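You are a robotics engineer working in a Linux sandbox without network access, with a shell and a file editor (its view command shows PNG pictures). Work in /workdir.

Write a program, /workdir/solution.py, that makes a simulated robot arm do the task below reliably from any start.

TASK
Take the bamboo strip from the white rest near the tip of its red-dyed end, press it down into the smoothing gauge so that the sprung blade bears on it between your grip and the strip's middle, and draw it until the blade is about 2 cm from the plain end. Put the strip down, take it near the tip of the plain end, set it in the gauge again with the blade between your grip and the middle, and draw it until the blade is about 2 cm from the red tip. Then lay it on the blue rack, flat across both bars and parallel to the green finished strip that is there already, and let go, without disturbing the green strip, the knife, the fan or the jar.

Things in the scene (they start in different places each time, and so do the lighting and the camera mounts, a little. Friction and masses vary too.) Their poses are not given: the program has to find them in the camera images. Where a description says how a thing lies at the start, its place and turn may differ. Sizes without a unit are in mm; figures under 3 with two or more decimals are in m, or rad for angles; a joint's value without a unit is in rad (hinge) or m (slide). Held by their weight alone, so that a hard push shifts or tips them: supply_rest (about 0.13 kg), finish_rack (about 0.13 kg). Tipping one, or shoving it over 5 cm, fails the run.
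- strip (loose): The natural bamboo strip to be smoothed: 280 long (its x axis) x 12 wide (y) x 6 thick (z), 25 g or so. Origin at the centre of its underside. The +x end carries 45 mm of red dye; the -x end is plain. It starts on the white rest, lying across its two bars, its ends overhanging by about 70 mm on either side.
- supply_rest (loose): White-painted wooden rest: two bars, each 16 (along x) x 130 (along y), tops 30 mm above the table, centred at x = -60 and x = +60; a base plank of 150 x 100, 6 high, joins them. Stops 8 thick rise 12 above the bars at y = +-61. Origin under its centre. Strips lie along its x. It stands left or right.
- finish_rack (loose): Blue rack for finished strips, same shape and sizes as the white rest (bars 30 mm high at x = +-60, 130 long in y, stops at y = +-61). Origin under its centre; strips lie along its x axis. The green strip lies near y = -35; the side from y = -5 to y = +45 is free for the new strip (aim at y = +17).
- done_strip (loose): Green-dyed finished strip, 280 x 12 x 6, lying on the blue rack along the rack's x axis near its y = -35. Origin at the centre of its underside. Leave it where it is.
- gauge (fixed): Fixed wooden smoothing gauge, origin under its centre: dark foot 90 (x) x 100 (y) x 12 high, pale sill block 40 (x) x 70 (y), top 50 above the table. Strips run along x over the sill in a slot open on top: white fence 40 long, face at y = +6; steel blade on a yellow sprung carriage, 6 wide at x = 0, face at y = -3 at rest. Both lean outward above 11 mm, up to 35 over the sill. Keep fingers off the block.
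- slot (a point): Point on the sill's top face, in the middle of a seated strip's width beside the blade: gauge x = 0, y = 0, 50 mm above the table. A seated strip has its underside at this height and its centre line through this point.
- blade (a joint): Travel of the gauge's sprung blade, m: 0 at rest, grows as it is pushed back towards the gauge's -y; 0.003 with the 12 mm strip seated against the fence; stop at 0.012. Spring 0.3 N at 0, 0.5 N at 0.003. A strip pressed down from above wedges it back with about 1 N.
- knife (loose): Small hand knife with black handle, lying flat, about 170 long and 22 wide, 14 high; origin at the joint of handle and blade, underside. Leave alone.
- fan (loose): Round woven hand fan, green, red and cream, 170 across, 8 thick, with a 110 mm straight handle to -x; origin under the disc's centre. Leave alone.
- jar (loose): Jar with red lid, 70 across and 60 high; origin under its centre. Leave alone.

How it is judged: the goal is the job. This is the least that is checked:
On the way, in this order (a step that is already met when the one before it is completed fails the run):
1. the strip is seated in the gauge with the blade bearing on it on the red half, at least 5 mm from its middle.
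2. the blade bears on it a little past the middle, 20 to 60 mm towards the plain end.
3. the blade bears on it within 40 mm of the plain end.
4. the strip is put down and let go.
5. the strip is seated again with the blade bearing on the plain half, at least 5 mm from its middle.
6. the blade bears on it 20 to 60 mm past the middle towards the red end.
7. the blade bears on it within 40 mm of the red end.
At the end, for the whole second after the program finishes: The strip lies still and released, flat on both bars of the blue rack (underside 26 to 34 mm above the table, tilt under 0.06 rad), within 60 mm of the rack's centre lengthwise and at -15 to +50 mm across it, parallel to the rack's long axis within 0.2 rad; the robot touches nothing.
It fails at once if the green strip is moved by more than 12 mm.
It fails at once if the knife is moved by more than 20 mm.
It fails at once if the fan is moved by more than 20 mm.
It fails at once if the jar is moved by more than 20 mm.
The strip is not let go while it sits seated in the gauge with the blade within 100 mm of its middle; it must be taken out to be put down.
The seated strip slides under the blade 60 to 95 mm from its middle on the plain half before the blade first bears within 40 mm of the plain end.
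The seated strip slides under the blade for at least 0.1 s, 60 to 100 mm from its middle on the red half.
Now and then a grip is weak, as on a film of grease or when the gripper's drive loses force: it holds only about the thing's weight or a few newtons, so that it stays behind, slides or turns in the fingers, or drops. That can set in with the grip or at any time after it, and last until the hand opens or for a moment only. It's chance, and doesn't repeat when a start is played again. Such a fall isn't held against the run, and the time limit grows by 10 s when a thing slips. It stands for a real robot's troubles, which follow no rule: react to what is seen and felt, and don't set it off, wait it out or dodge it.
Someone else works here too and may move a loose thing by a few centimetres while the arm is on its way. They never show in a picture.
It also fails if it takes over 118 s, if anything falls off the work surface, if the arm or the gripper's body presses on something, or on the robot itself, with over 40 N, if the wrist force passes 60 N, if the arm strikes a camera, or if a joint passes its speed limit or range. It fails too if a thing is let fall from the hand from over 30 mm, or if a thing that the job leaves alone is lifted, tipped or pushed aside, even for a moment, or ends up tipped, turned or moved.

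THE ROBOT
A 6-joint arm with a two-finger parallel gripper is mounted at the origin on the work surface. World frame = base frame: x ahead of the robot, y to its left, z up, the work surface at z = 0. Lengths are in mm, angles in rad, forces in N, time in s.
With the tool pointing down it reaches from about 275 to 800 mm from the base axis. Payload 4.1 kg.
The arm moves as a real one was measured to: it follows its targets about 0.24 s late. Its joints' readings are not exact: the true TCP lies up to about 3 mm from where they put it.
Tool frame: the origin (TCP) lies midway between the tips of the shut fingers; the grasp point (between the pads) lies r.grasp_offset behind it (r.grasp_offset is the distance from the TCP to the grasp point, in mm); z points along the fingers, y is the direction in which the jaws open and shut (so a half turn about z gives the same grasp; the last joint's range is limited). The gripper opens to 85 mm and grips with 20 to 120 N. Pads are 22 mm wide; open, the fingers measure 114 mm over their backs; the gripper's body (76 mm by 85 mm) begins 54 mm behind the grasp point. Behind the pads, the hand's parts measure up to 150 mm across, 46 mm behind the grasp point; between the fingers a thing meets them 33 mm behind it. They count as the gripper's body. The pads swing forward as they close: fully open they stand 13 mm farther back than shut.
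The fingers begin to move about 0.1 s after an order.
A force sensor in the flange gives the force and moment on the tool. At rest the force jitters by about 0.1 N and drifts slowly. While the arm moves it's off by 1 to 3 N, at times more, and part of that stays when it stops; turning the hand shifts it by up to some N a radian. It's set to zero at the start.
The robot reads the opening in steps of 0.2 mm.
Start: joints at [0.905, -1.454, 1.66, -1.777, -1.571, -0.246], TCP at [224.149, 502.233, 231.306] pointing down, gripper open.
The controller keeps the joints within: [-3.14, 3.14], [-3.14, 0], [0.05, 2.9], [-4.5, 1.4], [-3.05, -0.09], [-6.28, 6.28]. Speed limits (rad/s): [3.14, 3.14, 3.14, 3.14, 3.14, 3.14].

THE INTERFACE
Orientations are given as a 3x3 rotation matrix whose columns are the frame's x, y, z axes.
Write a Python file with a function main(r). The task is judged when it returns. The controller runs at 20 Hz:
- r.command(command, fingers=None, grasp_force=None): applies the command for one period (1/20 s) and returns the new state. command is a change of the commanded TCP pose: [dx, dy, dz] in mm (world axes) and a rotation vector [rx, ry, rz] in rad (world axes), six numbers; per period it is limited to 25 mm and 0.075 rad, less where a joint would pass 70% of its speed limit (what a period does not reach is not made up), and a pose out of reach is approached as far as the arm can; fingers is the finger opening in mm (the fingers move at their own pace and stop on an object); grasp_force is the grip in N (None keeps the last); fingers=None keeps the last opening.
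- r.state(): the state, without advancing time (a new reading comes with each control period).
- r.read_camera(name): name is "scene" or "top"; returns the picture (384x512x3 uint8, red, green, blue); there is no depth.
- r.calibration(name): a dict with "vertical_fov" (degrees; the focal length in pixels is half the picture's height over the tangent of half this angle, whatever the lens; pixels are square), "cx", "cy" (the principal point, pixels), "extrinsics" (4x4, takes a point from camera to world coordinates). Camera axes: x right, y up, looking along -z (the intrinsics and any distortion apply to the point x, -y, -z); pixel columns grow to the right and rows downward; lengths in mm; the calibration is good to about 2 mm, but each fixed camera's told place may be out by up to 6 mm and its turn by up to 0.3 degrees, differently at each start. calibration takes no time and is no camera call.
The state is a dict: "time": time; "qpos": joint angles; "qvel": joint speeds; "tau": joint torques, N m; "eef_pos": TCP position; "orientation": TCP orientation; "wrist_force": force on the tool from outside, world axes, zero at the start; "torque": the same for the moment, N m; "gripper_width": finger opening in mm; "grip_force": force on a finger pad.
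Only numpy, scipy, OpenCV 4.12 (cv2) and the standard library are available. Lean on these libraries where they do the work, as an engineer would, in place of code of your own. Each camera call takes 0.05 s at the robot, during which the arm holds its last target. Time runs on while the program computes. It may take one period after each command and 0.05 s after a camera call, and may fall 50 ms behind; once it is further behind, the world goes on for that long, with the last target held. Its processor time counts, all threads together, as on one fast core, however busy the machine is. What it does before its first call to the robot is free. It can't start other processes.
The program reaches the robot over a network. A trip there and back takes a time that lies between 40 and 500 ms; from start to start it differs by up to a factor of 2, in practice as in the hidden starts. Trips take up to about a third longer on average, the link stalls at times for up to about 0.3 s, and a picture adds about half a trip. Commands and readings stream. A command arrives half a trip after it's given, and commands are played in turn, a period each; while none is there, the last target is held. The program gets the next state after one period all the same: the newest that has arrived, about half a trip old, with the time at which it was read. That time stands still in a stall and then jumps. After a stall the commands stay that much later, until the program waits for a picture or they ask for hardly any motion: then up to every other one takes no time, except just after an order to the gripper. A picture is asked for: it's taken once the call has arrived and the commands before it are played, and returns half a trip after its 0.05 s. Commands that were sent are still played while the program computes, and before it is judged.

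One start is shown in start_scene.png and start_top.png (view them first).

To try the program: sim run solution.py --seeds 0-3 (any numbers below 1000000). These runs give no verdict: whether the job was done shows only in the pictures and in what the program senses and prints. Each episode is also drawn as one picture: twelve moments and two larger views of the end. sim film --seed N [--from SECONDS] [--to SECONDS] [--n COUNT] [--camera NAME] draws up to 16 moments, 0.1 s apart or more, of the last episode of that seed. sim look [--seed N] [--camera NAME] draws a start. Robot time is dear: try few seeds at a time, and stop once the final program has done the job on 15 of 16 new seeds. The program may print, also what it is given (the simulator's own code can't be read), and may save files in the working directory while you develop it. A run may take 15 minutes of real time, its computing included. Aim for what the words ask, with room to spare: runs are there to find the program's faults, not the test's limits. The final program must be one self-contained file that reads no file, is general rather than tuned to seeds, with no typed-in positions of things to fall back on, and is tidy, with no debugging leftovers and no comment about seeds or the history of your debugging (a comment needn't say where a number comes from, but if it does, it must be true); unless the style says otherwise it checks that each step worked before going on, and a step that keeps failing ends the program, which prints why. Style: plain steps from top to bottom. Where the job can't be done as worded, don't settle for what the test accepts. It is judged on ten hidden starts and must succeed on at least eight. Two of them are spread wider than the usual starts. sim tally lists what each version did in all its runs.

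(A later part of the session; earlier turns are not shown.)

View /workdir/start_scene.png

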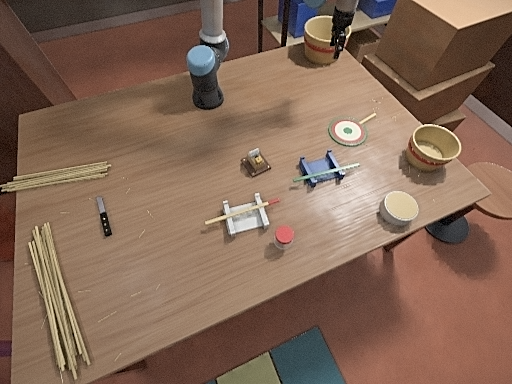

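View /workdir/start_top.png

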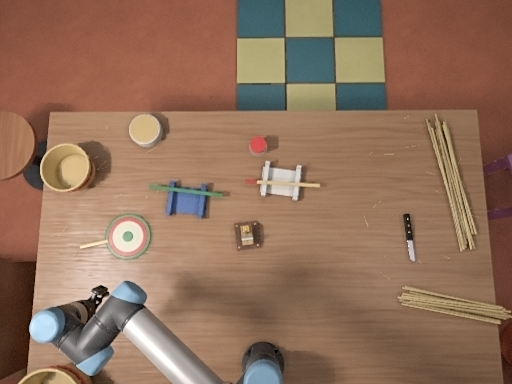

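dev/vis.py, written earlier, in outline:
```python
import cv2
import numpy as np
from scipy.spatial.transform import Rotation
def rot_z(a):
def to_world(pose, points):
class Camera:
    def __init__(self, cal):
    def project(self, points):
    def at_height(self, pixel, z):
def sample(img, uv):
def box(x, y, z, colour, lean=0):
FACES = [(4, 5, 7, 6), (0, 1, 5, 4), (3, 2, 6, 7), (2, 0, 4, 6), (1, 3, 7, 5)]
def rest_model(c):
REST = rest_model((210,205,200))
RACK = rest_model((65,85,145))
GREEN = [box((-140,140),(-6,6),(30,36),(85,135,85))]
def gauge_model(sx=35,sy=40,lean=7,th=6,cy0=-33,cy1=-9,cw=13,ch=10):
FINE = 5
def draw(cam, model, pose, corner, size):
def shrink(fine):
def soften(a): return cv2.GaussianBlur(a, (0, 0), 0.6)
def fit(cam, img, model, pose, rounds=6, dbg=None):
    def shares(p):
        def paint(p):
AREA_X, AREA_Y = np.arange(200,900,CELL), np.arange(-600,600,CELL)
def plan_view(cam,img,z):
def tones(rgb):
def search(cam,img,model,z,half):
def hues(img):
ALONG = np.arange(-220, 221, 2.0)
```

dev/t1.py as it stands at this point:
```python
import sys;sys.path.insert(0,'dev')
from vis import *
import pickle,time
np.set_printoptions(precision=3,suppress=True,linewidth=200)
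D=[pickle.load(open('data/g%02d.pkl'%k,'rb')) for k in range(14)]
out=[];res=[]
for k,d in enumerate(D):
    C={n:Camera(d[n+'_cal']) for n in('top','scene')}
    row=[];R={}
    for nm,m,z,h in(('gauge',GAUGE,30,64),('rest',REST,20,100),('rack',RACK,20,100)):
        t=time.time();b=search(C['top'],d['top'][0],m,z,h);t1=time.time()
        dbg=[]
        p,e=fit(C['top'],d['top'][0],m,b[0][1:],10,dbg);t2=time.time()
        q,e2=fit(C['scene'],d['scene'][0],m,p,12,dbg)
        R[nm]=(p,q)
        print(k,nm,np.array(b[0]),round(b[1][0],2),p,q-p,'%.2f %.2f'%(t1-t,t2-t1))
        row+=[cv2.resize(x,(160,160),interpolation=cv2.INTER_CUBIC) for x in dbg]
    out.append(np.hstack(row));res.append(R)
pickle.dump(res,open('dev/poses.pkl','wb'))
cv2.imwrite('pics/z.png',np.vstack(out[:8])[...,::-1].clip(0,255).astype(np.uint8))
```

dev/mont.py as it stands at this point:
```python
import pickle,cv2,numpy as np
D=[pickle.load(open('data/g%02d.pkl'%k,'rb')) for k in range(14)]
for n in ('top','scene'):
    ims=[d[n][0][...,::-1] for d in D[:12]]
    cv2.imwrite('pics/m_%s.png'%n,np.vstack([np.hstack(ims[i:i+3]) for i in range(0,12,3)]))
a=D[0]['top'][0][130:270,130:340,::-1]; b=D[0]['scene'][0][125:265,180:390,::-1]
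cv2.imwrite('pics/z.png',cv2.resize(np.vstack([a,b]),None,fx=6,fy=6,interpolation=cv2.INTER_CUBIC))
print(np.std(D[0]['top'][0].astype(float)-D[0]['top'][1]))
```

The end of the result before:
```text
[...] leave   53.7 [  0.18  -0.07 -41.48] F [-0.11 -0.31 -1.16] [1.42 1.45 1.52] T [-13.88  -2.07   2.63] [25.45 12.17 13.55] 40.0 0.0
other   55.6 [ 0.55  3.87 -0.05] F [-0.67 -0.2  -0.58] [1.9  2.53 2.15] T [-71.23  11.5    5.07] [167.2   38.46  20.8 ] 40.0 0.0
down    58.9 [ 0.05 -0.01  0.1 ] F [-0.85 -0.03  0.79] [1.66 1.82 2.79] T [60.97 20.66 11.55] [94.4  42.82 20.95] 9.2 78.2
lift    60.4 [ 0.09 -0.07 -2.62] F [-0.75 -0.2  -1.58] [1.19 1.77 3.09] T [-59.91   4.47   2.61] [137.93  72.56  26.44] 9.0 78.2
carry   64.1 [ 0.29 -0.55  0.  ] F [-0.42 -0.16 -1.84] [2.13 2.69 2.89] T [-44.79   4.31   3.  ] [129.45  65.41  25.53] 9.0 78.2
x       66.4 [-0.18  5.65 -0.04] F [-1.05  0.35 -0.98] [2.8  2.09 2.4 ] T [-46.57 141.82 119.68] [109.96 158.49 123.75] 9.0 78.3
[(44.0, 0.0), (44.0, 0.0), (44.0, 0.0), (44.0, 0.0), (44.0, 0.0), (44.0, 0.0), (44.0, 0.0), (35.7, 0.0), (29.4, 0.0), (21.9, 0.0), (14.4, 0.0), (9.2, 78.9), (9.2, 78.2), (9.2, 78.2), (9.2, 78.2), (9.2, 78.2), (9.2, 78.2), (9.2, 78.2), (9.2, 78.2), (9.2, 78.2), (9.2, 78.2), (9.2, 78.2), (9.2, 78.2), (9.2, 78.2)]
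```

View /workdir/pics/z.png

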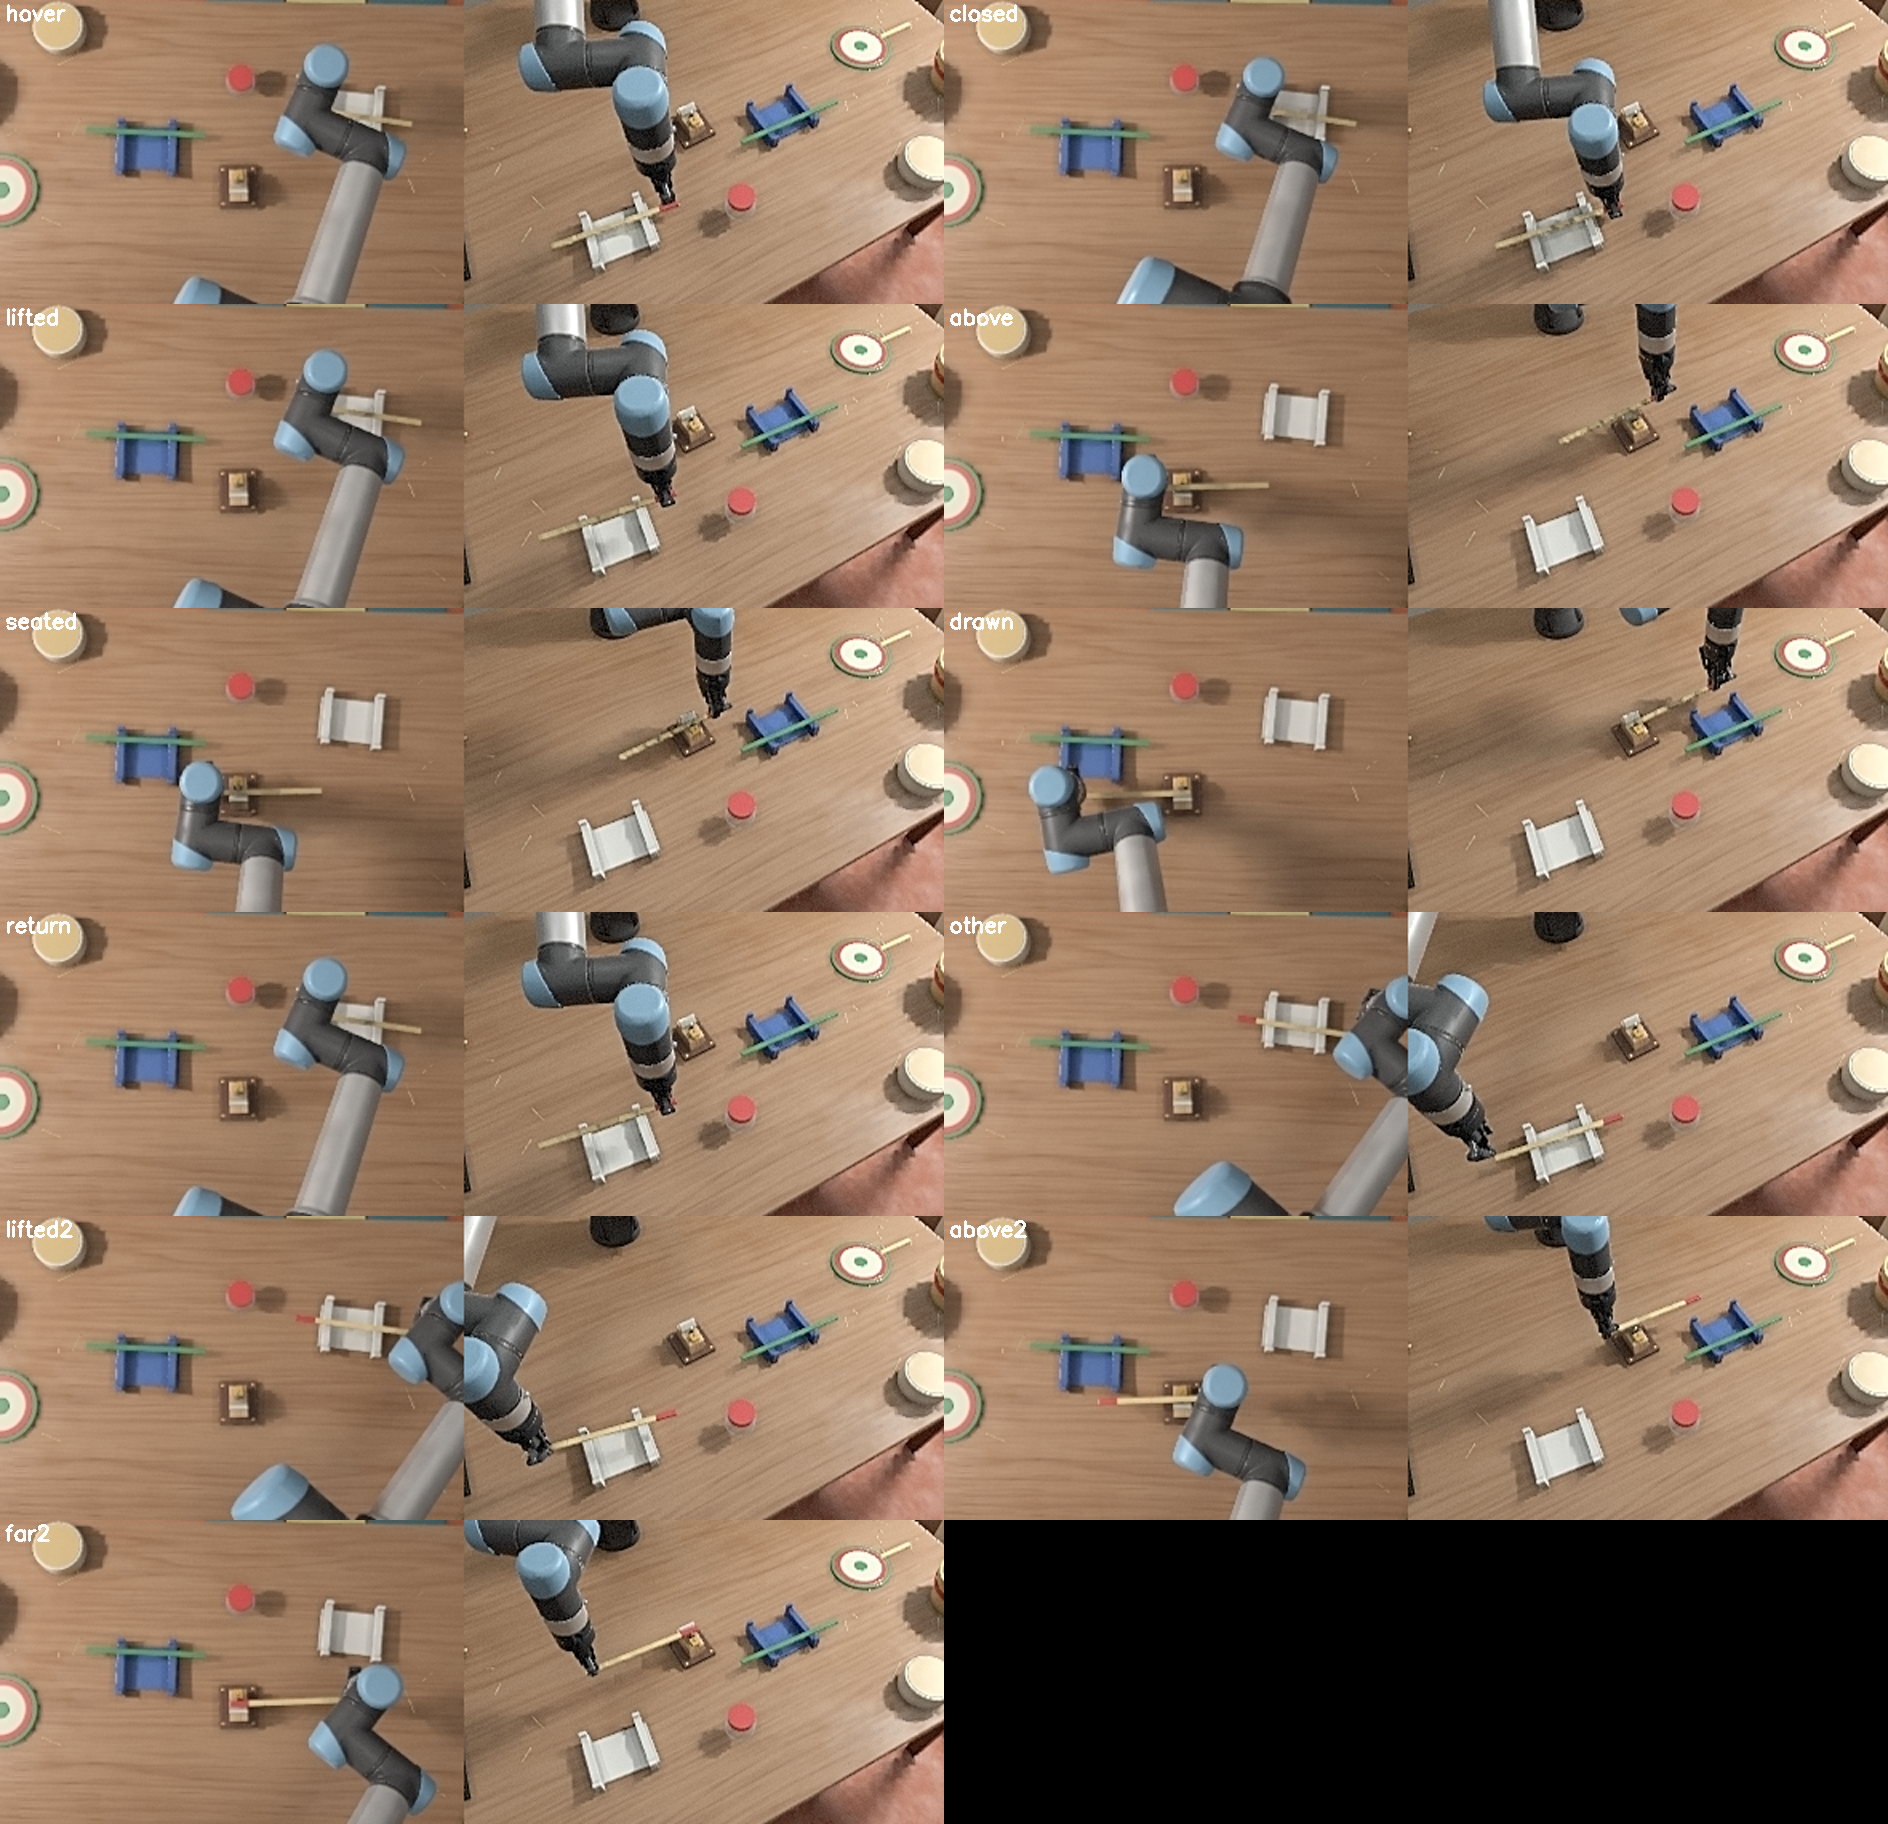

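```bash
cd /workdir; cat > dev/t5.py <<'E'
import sys;sys.path.insert(0,'dev')
from vis import *
import pickle
np.set_printoptions(precision=2,suppress=True,linewidth=200)
d=pickle.load(open('data/e01.pkl','rb'))
for tag,p,s in d['log']:
    if tag in('insert','x'): print(tag,'%.2f'%s['time'],s['eef_pos'],s['wrist_force'],(s['torque']*1000).round())
for tag,p,s in [x for x in d['log'] if x[0]=='draw'][::4]: print(tag,s['eef_pos'],s['eef_pos']-p,s['wrist_force'],(s['torque']*1000).round())
o=[]
for tag,im,*_ in d['pic']:
    if tag not in('lifted','above','drawn','far2'):continue
    row=[]
    for n in('top','scene'):
        I=im[n][130:270,140:370].astype(np.float32)
        r,g,b=I.transpose(2,0,1);Y=I@np.float32([.299,.587,.114]);Yb=cv2.GaussianBlur(Y,(0,0),1.2)+15
        row+=[(2*g-r-b)/Yb*600+100,(g-r)/Yb*300+150]
    o.append(np.hstack(row))
cv2.imwrite('pics/z.png',cv2.resize(np.vstack(o).clip(0,255).astype(np.uint8),None,fx=2.1,fy=2.1))
E
python3 dev/t5.py
```

View /workdir/pics/z.png

```text
insert 19.27 [489.98  80.4   94.97] [-0.33 -0.04 -1.23] [26. -4.  9.]
insert 19.32 [489.98  80.39  94.97] [-0.24 -0.53 -1.1 ] [22. -1.  1.]
insert 19.39 [489.98  80.39  94.97] [-0.2  -0.63 -1.23] [26. -3.  4.]
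insert 19.43 [489.97  80.39  94.96] [-0.46 -0.52 -0.87] [21.  3.  1.]
insert 19.48 [489.98  80.39  94.98] [-0.12 -0.54 -1.  ] [19.  2. -1.]
insert 19.52 [489.98  80.39  94.97] [-0.32 -0.56 -0.98] [18. -6.  2.]
insert 19.57 [489.99  80.38  94.98] [-0.5  -0.35 -1.34] [29.  2. -4.]
insert 19.64 [489.99  80.39  94.92] [-0.45 -0.61 -0.67] [22. -7. -0.]
insert 19.69 [489.98  80.4   94.81] [-0.   -0.48 -0.86] [25. -6.  0.]
insert 19.74 [489.99  80.38  94.58] [-0.   -0.24 -0.69] [23. -3. -1.]
insert 19.77 [490.    80.39  94.37] [-0.05 -0.85 -0.79] [25. -4. -1.]
insert 19.82 [489.99  80.4   93.94] [ 0.03 -0.13 -0.99] [25.  1.  6.]
insert 19.87 [489.99  80.38  93.48] [-0.02  0.01 -0.61] [40. -8. -1.]
insert 19.93 [490.    80.4   92.57] [-0.65  0.66 -0.23] [43. -2.  4.]
insert 19.99 [490.01  80.39  91.53] [-0.25  0.8  -0.25] [49. -1.  3.]
insert 20.04 [490.02  80.4   90.48] [-1.1   0.18 -0.6 ] [36.  6.  5.]
insert 20.06 [490.01  80.38  90.09] [-1.09  0.79 -0.71] [45.  7.  4.]
insert 20.08 [490.01  80.38  89.49] [-0.96  0.6  -0.8 ] [33.  3.  2.]
insert 20.13 [490.02  80.39  88.18] [-0.84 -0.26 -1.1 ] [25.  0.  8.]
insert 20.22 [490.03  80.39  85.74] [-1.34 -0.1  -0.94] [30.  9.  7.]
insert 20.29 [490.02  80.37  83.3 ] [-1.4  -0.03 -1.46] [30. 11.  8.]
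insert 20.34 [490.02  80.4   81.56] [-1.81  0.13 -0.77] [36. 19. 16.]
insert 20.39 [490.01  80.4   79.77] [-1.25 -0.36 -1.22] [32.  8. 12.]
insert 20.44 [490.02  80.39  77.94] [-0.9   0.29 -1.58] [31.  5.  5.]
insert 20.46 [490.01  80.38  77.3 ] [-0.15  0.14 -2.09] [30.  6.  8.]
insert 20.50 [490.02  80.38  75.75] [-0.6   0.19 -1.37] [27. -4. -1.]
insert 20.59 [490.    80.38  72.27] [-0.33  0.   -0.8 ] [ -2. 108. -29.]
insert 20.63 [489.98  80.38  70.68] [-0.9  -0.08 -1.12] [ -0. 119. -28.]
insert 20.68 [489.99  80.38  68.82] [-1.36 -0.47 -0.42] [  5. 141. -33.]
insert 20.74 [489.97  80.39  66.68] [-2.32 -0.45 -0.19] [  2. 159. -34.]
insert 20.79 [489.97  80.37  64.9 ] [-1.29 -0.59 -1.36] [ -7. 172. -35.]
insert 20.84 [489.97  80.37  63.19] [-1.33 -0.3  -0.28] [-13. 165. -20.]
insert 20.89 [490.06  80.37  61.64] [-0.85  0.36  2.94] [-61. 153. -36.]
insert 20.94 [490.21  80.36  60.28] [-0.8   1.46  5.38] [-117.  138.  -40.]
insert 20.99 [490.1   80.37  58.79] [-1.65  0.16 -1.44] [ 41. 210. -43.]
insert 21.04 [489.95  80.37  57.32] [-1.34  0.45 -1.06] [ 19. 162. -34.]
insert 21.09 [489.91  80.41  56.11] [-1.75 -0.72 -1.26] [ 12. 165. -44.]
insert 21.10 [489.91  80.39  55.93] [-1.7  -0.13 -0.64] [ 13. 170. -28.]
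insert 21.15 [489.91  80.38  54.93] [-1.5  -0.2  -0.73] [ 17. 163. -28.]
insert 21.24 [489.9   80.38  53.56] [-1.74  0.09 -0.27] [ 19. 158. -32.]
insert 21.29 [489.91  80.4   53.07] [-1.73 -0.6  -0.17] [ 21. 158. -28.]
insert 21.33 [489.9   80.38  52.76] [-1.42 -0.44 -0.61] [ 21. 157. -34.]
insert 21.35 [489.91  80.38  52.67] [-1.52 -0.35 -0.56] [ 18. 164. -36.]
insert 21.40 [489.91  80.39  52.42] [-1.15 -0.9  -0.26] [ 14. 162. -40.]
insert 21.49 [489.9   80.39  52.17] [-1.   -0.41 -0.28] [ 18. 179. -45.]
insert 21.49 [489.9   80.39  52.17] [-1.   -0.41 -0.28] [ 18. 179. -45.]
insert 21.54 [489.9   80.39  52.08] [-1.47 -0.51 -0.72] [ 16. 173. -43.]
insert 21.64 [489.91  80.39  52.01] [-1.28 -0.6  -0.5 ] [ 16. 179. -43.]
insert 21.67 [489.91  80.38  51.99] [-1.17 -0.15 -0.42] [ 16. 185. -44.]
insert 21.72 [489.91  80.38  51.97] [-1.12 -0.61 -0.02] [ 18. 177. -45.]
insert 21.77 [489.92  80.38  51.97] [-1.31 -0.41 -0.33] [ 16. 177. -46.]
insert 21.84 [489.91  80.4   51.96] [-1.22 -0.42 -0.54] [ 15. 181. -44.]
insert 21.89 [489.91  80.39  51.95] [-0.82 -0.64 -0.39] [ 14. 167. -47.]
x 64.88 [496.86 -59.46  94.98] [-0.39 -0.7  -1.29] [-54.  -6.   6.]
x 64.97 [496.87 -59.46  94.99] [-0.38 -0.77 -1.15] [-53.  -6.  -1.]
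x 65.01 [496.86 -59.46  94.99] [-0.33 -0.45 -1.03] [-49. -11.   7.]
x 65.05 [496.85 -59.44  94.97] [-0.3  -0.78 -1.25] [-60.  -9.   7.]
x 65.10 [496.86 -59.46  94.98] [-0.48 -0.54 -1.27] [-56. -12.   5.]
x 65.18 [496.85 -59.47  94.96] [-0.28 -0.55 -1.22] [-51.   0.  -1.]
x 65.21 [496.85 -59.52  94.97] [-0.16 -0.38 -1.34] [-44.  -8.   2.]
x 65.23 [496.86 -59.61  94.98] [-0.53 -0.31 -1.45] [-30.  -6.   1.]
x 65.34 [496.98 -61.54  94.98] [-0.89  0.21 -1.05] [-15.   2.   1.]
x 65.37 [497.06 -62.49  95.01] [-1.42  0.47 -1.34] [14. -1.  5.]
x 65.42 [497.21 -65.13  95.  ] [-0.83  0.73 -2.06] [29. 10. 10.]
x 65.49 [497.64 -71.34  95.  ] [-0.94  0.51 -0.79] [23. -0. 10.]
x 65.54 [498.   -76.91  94.99] [-0.42  0.77 -1.62] [43.  1.  0.]
x 65.59 [498.49 -83.61  95.01] [-0.4   1.02 -0.65] [42. -0.  6.]
x 65.64 [499.02 -91.42  94.96] [-0.71  1.05 -0.08] [34.  1. -1.]
x 65.68 [499.54 -98.73  95.  ] [ 0.25  1.31 -1.17] [13. -9.  2.]
x 65.73 [ 500.21 -108.35   95.05] [-0.46  0.87 -0.74] [ 15. -10.  -2.]
x 65.79 [ 500.97 -120.09   95.04] [-0.22  0.55 -1.73] [-40.  -9.   8.]
x 65.84 [ 501.61 -130.25   95.05] [-0.43  0.95 -1.12] [-21.  -1.   2.]
x 65.86 [ 501.82 -133.71   95.05] [-0.51  0.58 -0.56] [-24.  14.  13.]
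x 65.91 [ 502.45 -144.25   95.05] [-0.68 -0.03 -0.52] [  7. 105.  65.]
x 65.98 [ 503.39 -160.34   95.07] [-0.6  -0.48 -0.62] [-12. 117.  80.]
x 66.04 [ 504.09 -172.64   95.07] [-1.94 -0.16  0.09] [-13. 125.  89.]
x 66.09 [ 504.63 -182.75   95.07] [-1.74 -0.19 -2.3 ] [-34. 132. 101.]
x 66.14 [ 505.1  -192.17   95.06] [-1.28  0.41 -1.03] [-47. 123. 103.]
x 66.18 [ 505.43 -199.33   95.03] [-1.91  0.58 -0.79] [-61. 129. 111.]
x 66.23 [ 505.75 -206.91   95.04] [-2.55 -0.17 -0.91] [-67. 146. 117.]
x 66.29 [ 505.99 -214.03   94.99] [-0.79 -0.74 -0.38] [-67. 147. 116.]
x 66.34 [ 506.14 -218.59   95.03] [-0.69  1.05 -1.32] [-50. 140. 120.]
x 66.39 [ 506.21 -221.9    94.96] [-0.79  0.84 -0.98] [-32. 140. 122.]
x 66.42 [ 506.25 -223.53   94.96] [-0.45  0.76 -1.31] [-17. 137. 122.]
draw [487.88  80.28  47.44] [-0.11 -0.06 -0.06] [-1.61 -0.4  -1.12] [ 27. 153. -27.]
draw [487.92  80.28  47.45] [ 0.01 -1.65 -0.05] [-1.52 -0.46 -0.91] [ 14. 148. -34.]
draw [487.92  80.41  47.45] [ 0.22 -5.06 -0.05] [-1.39 -0.47 -1.08] [ -4. 140. -30.]
draw [487.85  81.63  47.44] [ 0.45 -9.11 -0.06] [-0.94 -0.43 -1.36] [ -6. 122. -32.]
draw [487.7   84.44  47.45] [  0.68 -13.11  -0.05] [-1.26 -0.44 -0.49] [  6. 115. -27.]
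draw [487.44  89.19  47.44] [  0.88 -16.5   -0.06] [-0.42 -0.08 -0.42] [ -5. 116. -31.]
draw [487.11  95.36  47.45] [  1.07 -19.6   -0.05] [-0.66 -0.22 -1.34] [-16.  65. -18.]
draw [486.75 102.63  47.47] [  1.29 -22.53  -0.03] [-0.62  0.05 -0.32] [-24. -12.  -1.]
draw [486.29 111.43  47.49] [  1.44 -24.64  -0.01] [-0.86 -0.66 -1.28] [-44. -94.  23.]
draw [485.8  120.78  47.5 ] [  1.59 -26.71   0.  ] [-0.21 -0.77 -1.08] [ -63. -146.   40.]
draw [485.33 129.53  47.52] [  1.79 -29.69   0.02] [-0.43 -0.76 -1.06] [ -65. -151.   54.]
draw [484.59 142.83  47.52] [  1.71 -28.22   0.02] [ 0.35 -1.19 -0.64] [ -74. -163.   63.]
draw [483.98 153.66  47.51] [  1.76 -29.12   0.01] [-1.15 -0.33 -0.84] [ -58. -155.   73.]
draw [483.33 165.38  47.52] [  1.75 -28.83   0.02] [-0.26  0.42 -0.19] [ -51. -159.   83.]
draw [482.65 177.6   47.52] [  1.69 -27.52   0.02] [-0.4  -0.57 -0.55] [ -53. -160.   84.]
draw [482.03 188.18  47.51] [  1.65 -27.13   0.01] [ 0.05 -0.34 -0.78] [ -54. -159.   89.]
draw [481.36 200.04  47.52] [  1.5  -24.55   0.02] [-0.27 -1.13 -0.94] [ -65. -161.   93.]
draw [480.77 210.35  47.51] [  1.36 -22.38   0.01] [-0.39 -0.43 -0.83] [ -53. -156.  106.]
draw [480.23 219.99  47.52] [  1.21 -19.55   0.02] [-0.14 -1.79 -0.45] [ -57. -157.  111.]
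draw [479.71 228.65  47.51] [  0.99 -16.16   0.01] [-0.34 -1.27 -1.28] [ -71. -149.  106.]
draw [479.3  236.09  47.52] [  0.77 -12.26   0.02] [-0.44 -1.19 -1.76] [ -65. -151.  117.]
draw [478.95 242.07  47.51] [ 0.51 -7.87  0.01] [ 0.33 -0.25 -1.73] [ -45. -152.  114.]
draw [478.71 246.42  47.51] [ 0.28 -3.59  0.01] [ 0.05  0.12 -0.81] [ -48. -156.  118.]
draw [478.53 248.92  47.5 ] [ 0.1  -1.08 -0.  ] [-0.07 -0.16 -1.67] [ -49. -150.  131.]
draw [478.5  249.75  47.5 ] [ 0.07 -0.25  0.  ] [ 0.08 -0.61 -1.7 ] [ -63. -155.  125.]
```

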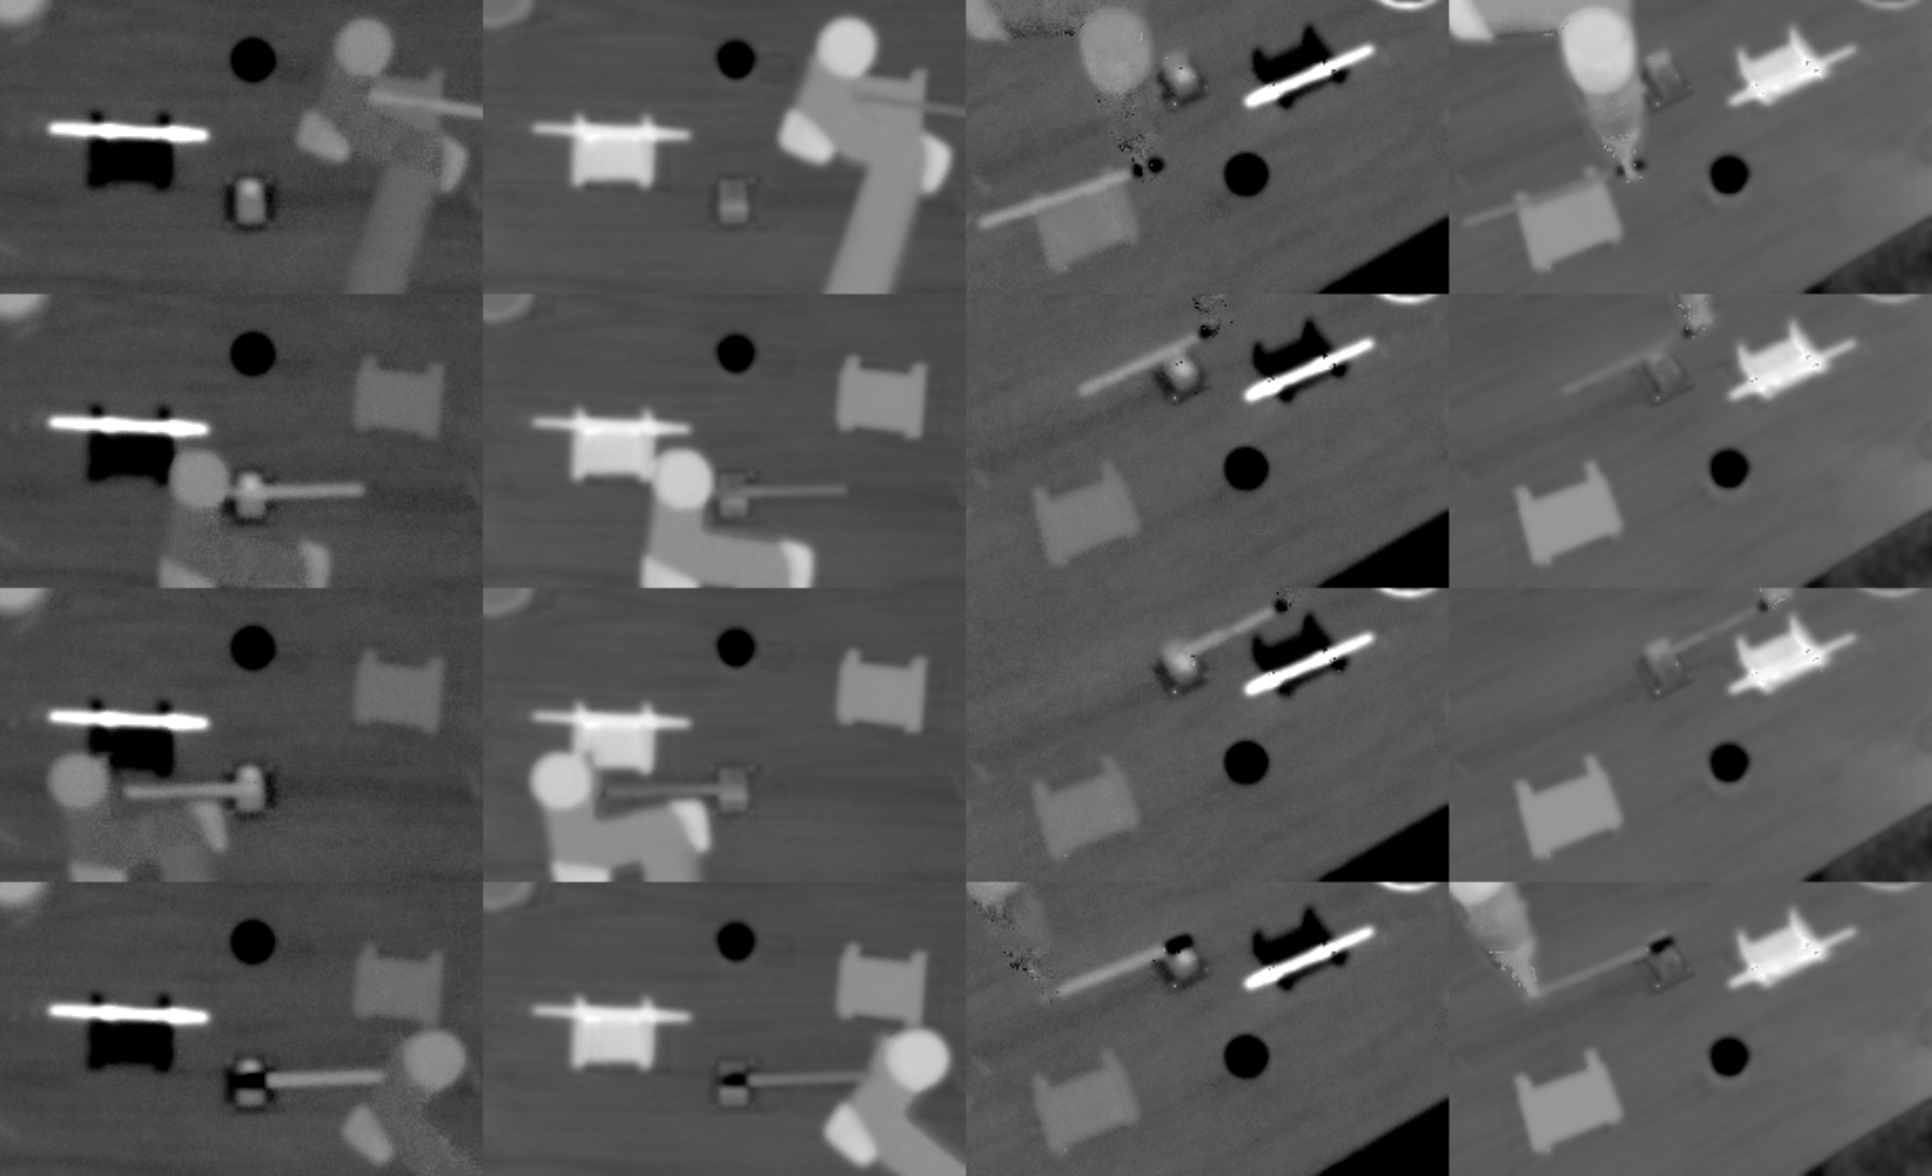

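```bash
cd /workdir; python3 - <<'E'
s=open('dev/vis.py').read()
s=s[:s.index("def hues")]
s+='''
def unit(v): return v/np.linalg.norm(v)
def tint(img):
    img = img.astype(np.float32)
    light = cv2.GaussianBlur(cv2.cvtColor(img, cv2.COLOR_RGB2GRAY), (0, 0), 1.2) + 15
    return (img @ np.float32([-1, 2, -1])) / light

FLANK=14
def bands(cam, tints, mid, axis, along, reach):
    side = unit(np.cross(axis, cam.pos - mid))
    across = np.arange(-reach - FLANK, reach + FLANK + 1.0)
    band = cv2.blur(sample(tints, cam.project(mid + along[:, None, None] * axis + across[:, None] * side)), (3, 3))
    core = band[:, FLANK:-FLANK]
    left, right = core - band[:, :-2 * FLANK], core - band[:, 2 * FLANK:]
    plain = np.clip(np.minimum(left, right) / 0.07, 0, 1) * (cv2.dilate(core,np.ones((1,15))) < 0.33)
    red = np.clip(-np.maximum(left, right) / 0.15, 0, 1)
    return side, band, np.dstack([plain, red]).astype(np.float32)

S = np.arange(-140, 141, 2.0)
PATTERN = np.float32(np.stack([S < 95, S > 95], -1)[:, None])

def trace(cam, tints, mid, axis, reach):
    along = np.arange(-140 - reach, 141 + reach, 2.0)
    side, _, ridge = bands(cam, tints, mid, axis, along, reach)
    best = (-1,)
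    for slope in np.arange(-reach, reach + 1, 3) / 140:
        shear = np.array([[1, 2 * slope, along[0] * slope], [0, 1, 0]])
        straight = cv2.warpAffine(ridge, shear, ridge.shape[1::-1], flags=cv2.INTER_LINEAR | cv2.WARP_INVERSE_MAP)
        _, score, _, (j, i) = cv2.minMaxLoc(cv2.matchTemplate(cv2.blur(straight,(5,1)), PATTERN, cv2.TM_CCORR))
        best = max(best, (score / len(S), slope, along[i] + 140, j - reach))
    score, slope, shift, offset = best
    s = S + shift
    t = offset + slope * s
    _, band, ridge = bands(cam, tints, mid + shift * axis + (offset + slope * shift) * side, unit(axis + slope * side), S, 0)
    profile = band - np.linspace(band[:, 0], band[:, -1], band.shape[1], axis=1)
    profile *= np.where(S < 95, 1, -1)[:, None]
    height = profile.max(1) + 1e-6
    peak = np.clip(profile - 0.4 * height[:, None], 0, None)
    t += peak @ np.arange(-FLANK, FLANK + 1) / (peak.sum(1) + 1e-6)
    good = ((ridge * PATTERN).sum((1, 2)) > 0.6) & (abs(band[:, 0] - band[:, -1]) < 0.5 * height)
    return score, side, s[good], t[good], shift

from scipy.optimize import least_squares
def locate(views, mid, axis, reach):
    for reach in (reach, 8):
        traces = [trace(cam, t, mid, axis, reach) for cam, t in views]
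        seen = [t for t in traces if t[0] > 0.25 and len(t[2]) > 8]
        if not seen: return None
        basis = np.array([unit(np.cross([0, 0, 1], axis)), unit(np.cross(axis, np.cross([0, 0, 1], axis)))])
        A = np.vstack([np.hstack([np.ones((len(s), 1)) * (basis @ side), s[:, None] / 140 * (basis @ side)]) for _, side, s, _, _ in seen])
        b = np.concatenate([t[3] for t in seen])
        x = least_squares(lambda x: np.r_[A @ x - b], np.linalg.lstsq(A, b, rcond=0.03)[0], loss="soft_l1", f_scale=0.5).x if len(seen)>1 else np.linalg.lstsq(A, b, rcond=0.03)[0]
        mid, axis = mid + x[:2] @ basis, unit(axis + x[2:] @ basis / 140)
        span=reach+20
        along = np.arange(-140 - span, 141 + span, 2.0)
        score = 0
        for cam, t in views:
            ridge = bands(cam, t, mid, axis, along, 0)[2]
            score = score + cv2.matchTemplate(ridge, PATTERN, cv2.TM_CCORR).ravel()
        shifts = np.arange(-span, span + 1, 2.0)
        top = score > score.max() - 0.5
        mid = mid + shifts[top].mean() * axis
    return mid, axis, [round(t[0],2) for t in traces],[len(t[2]) for t in traces], np.ptp(shifts[top])
'''
open('dev/vis.py','w').write(s)
E
cat > dev/t6.py <<'E'
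import sys;sys.path.insert(0,'dev')
from vis import *
import pickle,time
np.set_printoptions(precision=1,suppress=True,linewidth=200)
d=pickle.load(open('data/e01.pkl','rb'))
C={n:Camera(c) for n,c in d['cal'].items()};G=d['G']
G2=fit(C['scene'],d['pic'][0][1]['scene'],GAUGE,G,15)[0];C['scene'].pos[:2]+=(G-G2)[:2]
sg=1
for tag,im,s,p,yaw in d['pic'][1:]:
    if tag=='other': sg=-1
    a=rot_z(yaw)[:,0];mid=p-sg*120*a+[0,0,6]
    if tag in('hover','other'):mid[2]=33
    t=time.time();m,ax,*q=locate([(C[n],tint(im[n])) for n in C],mid,a,40);t=time.time()-t
    print('%-8s'%tag,'hand end',(m+sg*120*ax-mid-sg*120*a)@rot_z(yaw),'far',(m-sg*120*ax-mid+sg*120*a)@rot_z(yaw),q,'%.2f'%t)
res=pickle.load(open('dev/poses.pkl','rb'))
for k in range(14):
    d=pickle.load(open('data/g%02d.pkl'%k,'rb'));C={n:Camera(d[n+'_cal']) for n in('top','scene')}
    G=fit(C['top'],d['top'][0],GAUGE,res[k]['gauge'][0],15)[0]
    G2=fit(C['scene'],d['scene'][0],GAUGE,G,15)[0];C['scene'].pos[:2]+=(G-G2)[:2]
    R=res[k]['rest'][0].copy();R[2]%=np.pi
    m,ax,*q=locate([(C[n],tint(d[n][0])) for n in C],np.r_[R[:2],33],rot_z(R[2])[:,0],50)
    print(k,(m-[*R[:2],0])@rot_z(R[2]),ax@rot_z(R[2])*140,q)
E
OMP_NUM_THREADS=1 python3 dev/t6.py
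```

```text
hover    hand end [-0.  -0.5  4.8] far [ 0.   1.5 -0.1] [[0.41, 0.69], [44, 85], np.float64(4.0)] 0.17
down     hand end [-0.   3.2 -2.8] far [0.  0.2 2.3] [[0.45, 0.61], [35, 70], np.float64(4.0)] 0.17
closed   hand end [-0.  -0.6 -0.9] far [0.  0.3 3.1] [[0.46, 0.65], [40, 85], np.float64(4.0)] 0.17
lifted   hand end [ 1.  -1.5  1.5] far [1.  0.4 1.6] [[0.5, 0.78], [49, 97], np.float64(4.0)] 0.15
above    hand end [-5.  -1.8  2.2] far [-5.   1.7 -1.9] [[0.65, 0.7], [89, 98], np.float64(4.0)] 0.18
aligned  hand end [-6.  -2.   3.8] far [-5.9  1.3 -1.5] [[0.66, 0.68], [91, 99], np.float64(4.0)] 0.21
inserted hand end [-6.  -1.1  1.3] far [-6.   3.2 -0.7] [[0.67, 0.62], [92, 84], np.float64(4.0)] 0.20
seated   hand end [-6.1 -1.5  4. ] far [-5.9  3.5 -3.5] [[0.67, 0.63], [94, 86], np.float64(4.0)] 0.17
drawn    hand end [ 1.  -1.1  0.4] far [ 1.  -0.1 -0.6] [[0.64, 0.57], [99, 84], np.float64(4.0)] 0.12
out      hand end [-0.  -1.3  1.8] far [-0.  -0.4  1.2] [[0.62, 0.63], [90, 91], np.float64(4.0)] 0.11
return   hand end [-0.  -0.4 -0.7] far [0.  0.2 1.7] [[0.5, 0.77], [48, 99], np.float64(4.0)] 0.11
other    hand end [2.  0.6 0.9] far [ 2.  -2.2  1.8] [[0.53, 0.67], [47, 78], np.float64(2.0)] 0.12
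lifted2  hand end [ 2.8 -1.9  0.4] far [  1.2  -2.7 -27.6] [[0.55, 0.72], [47, 99], np.float64(2.0)] 0.12
above2   hand end [ 1.6  0.4 -2.8] far [  0.4  -2.4 -26.8] [[0.61, 0.68], [83, 91], np.float64(0.0)] 0.12
far2     hand end [ 2.7  0.8 -2.1] far [  1.3  -1.2 -28. ] [[0.83, 0.8], [121, 109], np.float64(0.0)] 0.12
0 [  4.  -10.2  32.9] [139.7  -8.7  -0.3] [[0.68, 0.8], [94, 133], np.float64(2.0)]
1 [-10.   11.8  40.3] [139.8   7.7   1.5] [[0.68, 0.64], [72, 79], np.float64(2.0)]
2 [ 2.  -1.3 45.6] [139.6  10.8   0.8] [[0.71, 0.71], [85, 104], np.float64(2.0)]
3 [ 3.  11.5 34.7] [139.9  -4.9   0.1] [[0.65, 0.67], [68, 82], np.float64(0.0)]
4 [ 4.  22.9 28.2] [139.6  10.5   2.5] [[0.6, 0.64], [61, 70], np.float64(2.0)]
5 [12.  20.5 32.1] [140.   -2.5   1.2] [[0.71, 0.67], [89, 70], np.float64(2.0)]
6 [10.  15.5 34.7] [139.6 -10.2   3.4] [[0.72, 0.46], [88, 49], np.float64(2.0)]
7 [-2.   0.2 34.3] [139.6  10.5  -0.5] [[0.6, 0.61], [62, 59], np.float64(2.0)]
8 [-7.  14.7 34.8] [139.9  -5.   -1.2] [[0.49, 0.45], [54, 38], np.float64(4.0)]
9 [ 6.  25.1 42.6] [139.9  -5.3   1.3] [[0.67, 0.67], [72, 87], np.float64(2.0)]
10 [ 3.  15.7 32.7] [139.8  -6.9   2.7] [[0.7, 0.69], [79, 94], np.float64(0.0)]
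11 [ -2.  -17.9  34.1] [140.    3.1  -0.3] [[0.62, 0.61], [66, 53], np.float64(2.0)]
12 [-6.  -3.7 35.5] [140.   -2.2  -0.4] [[0.64, 0.57], [73, 50], np.float64(2.0)]
13 [-2.  16.  35.4] [140.    0.1  -0.7] [[0.64, 0.6], [92, 51], np.float64(2.0)]
```

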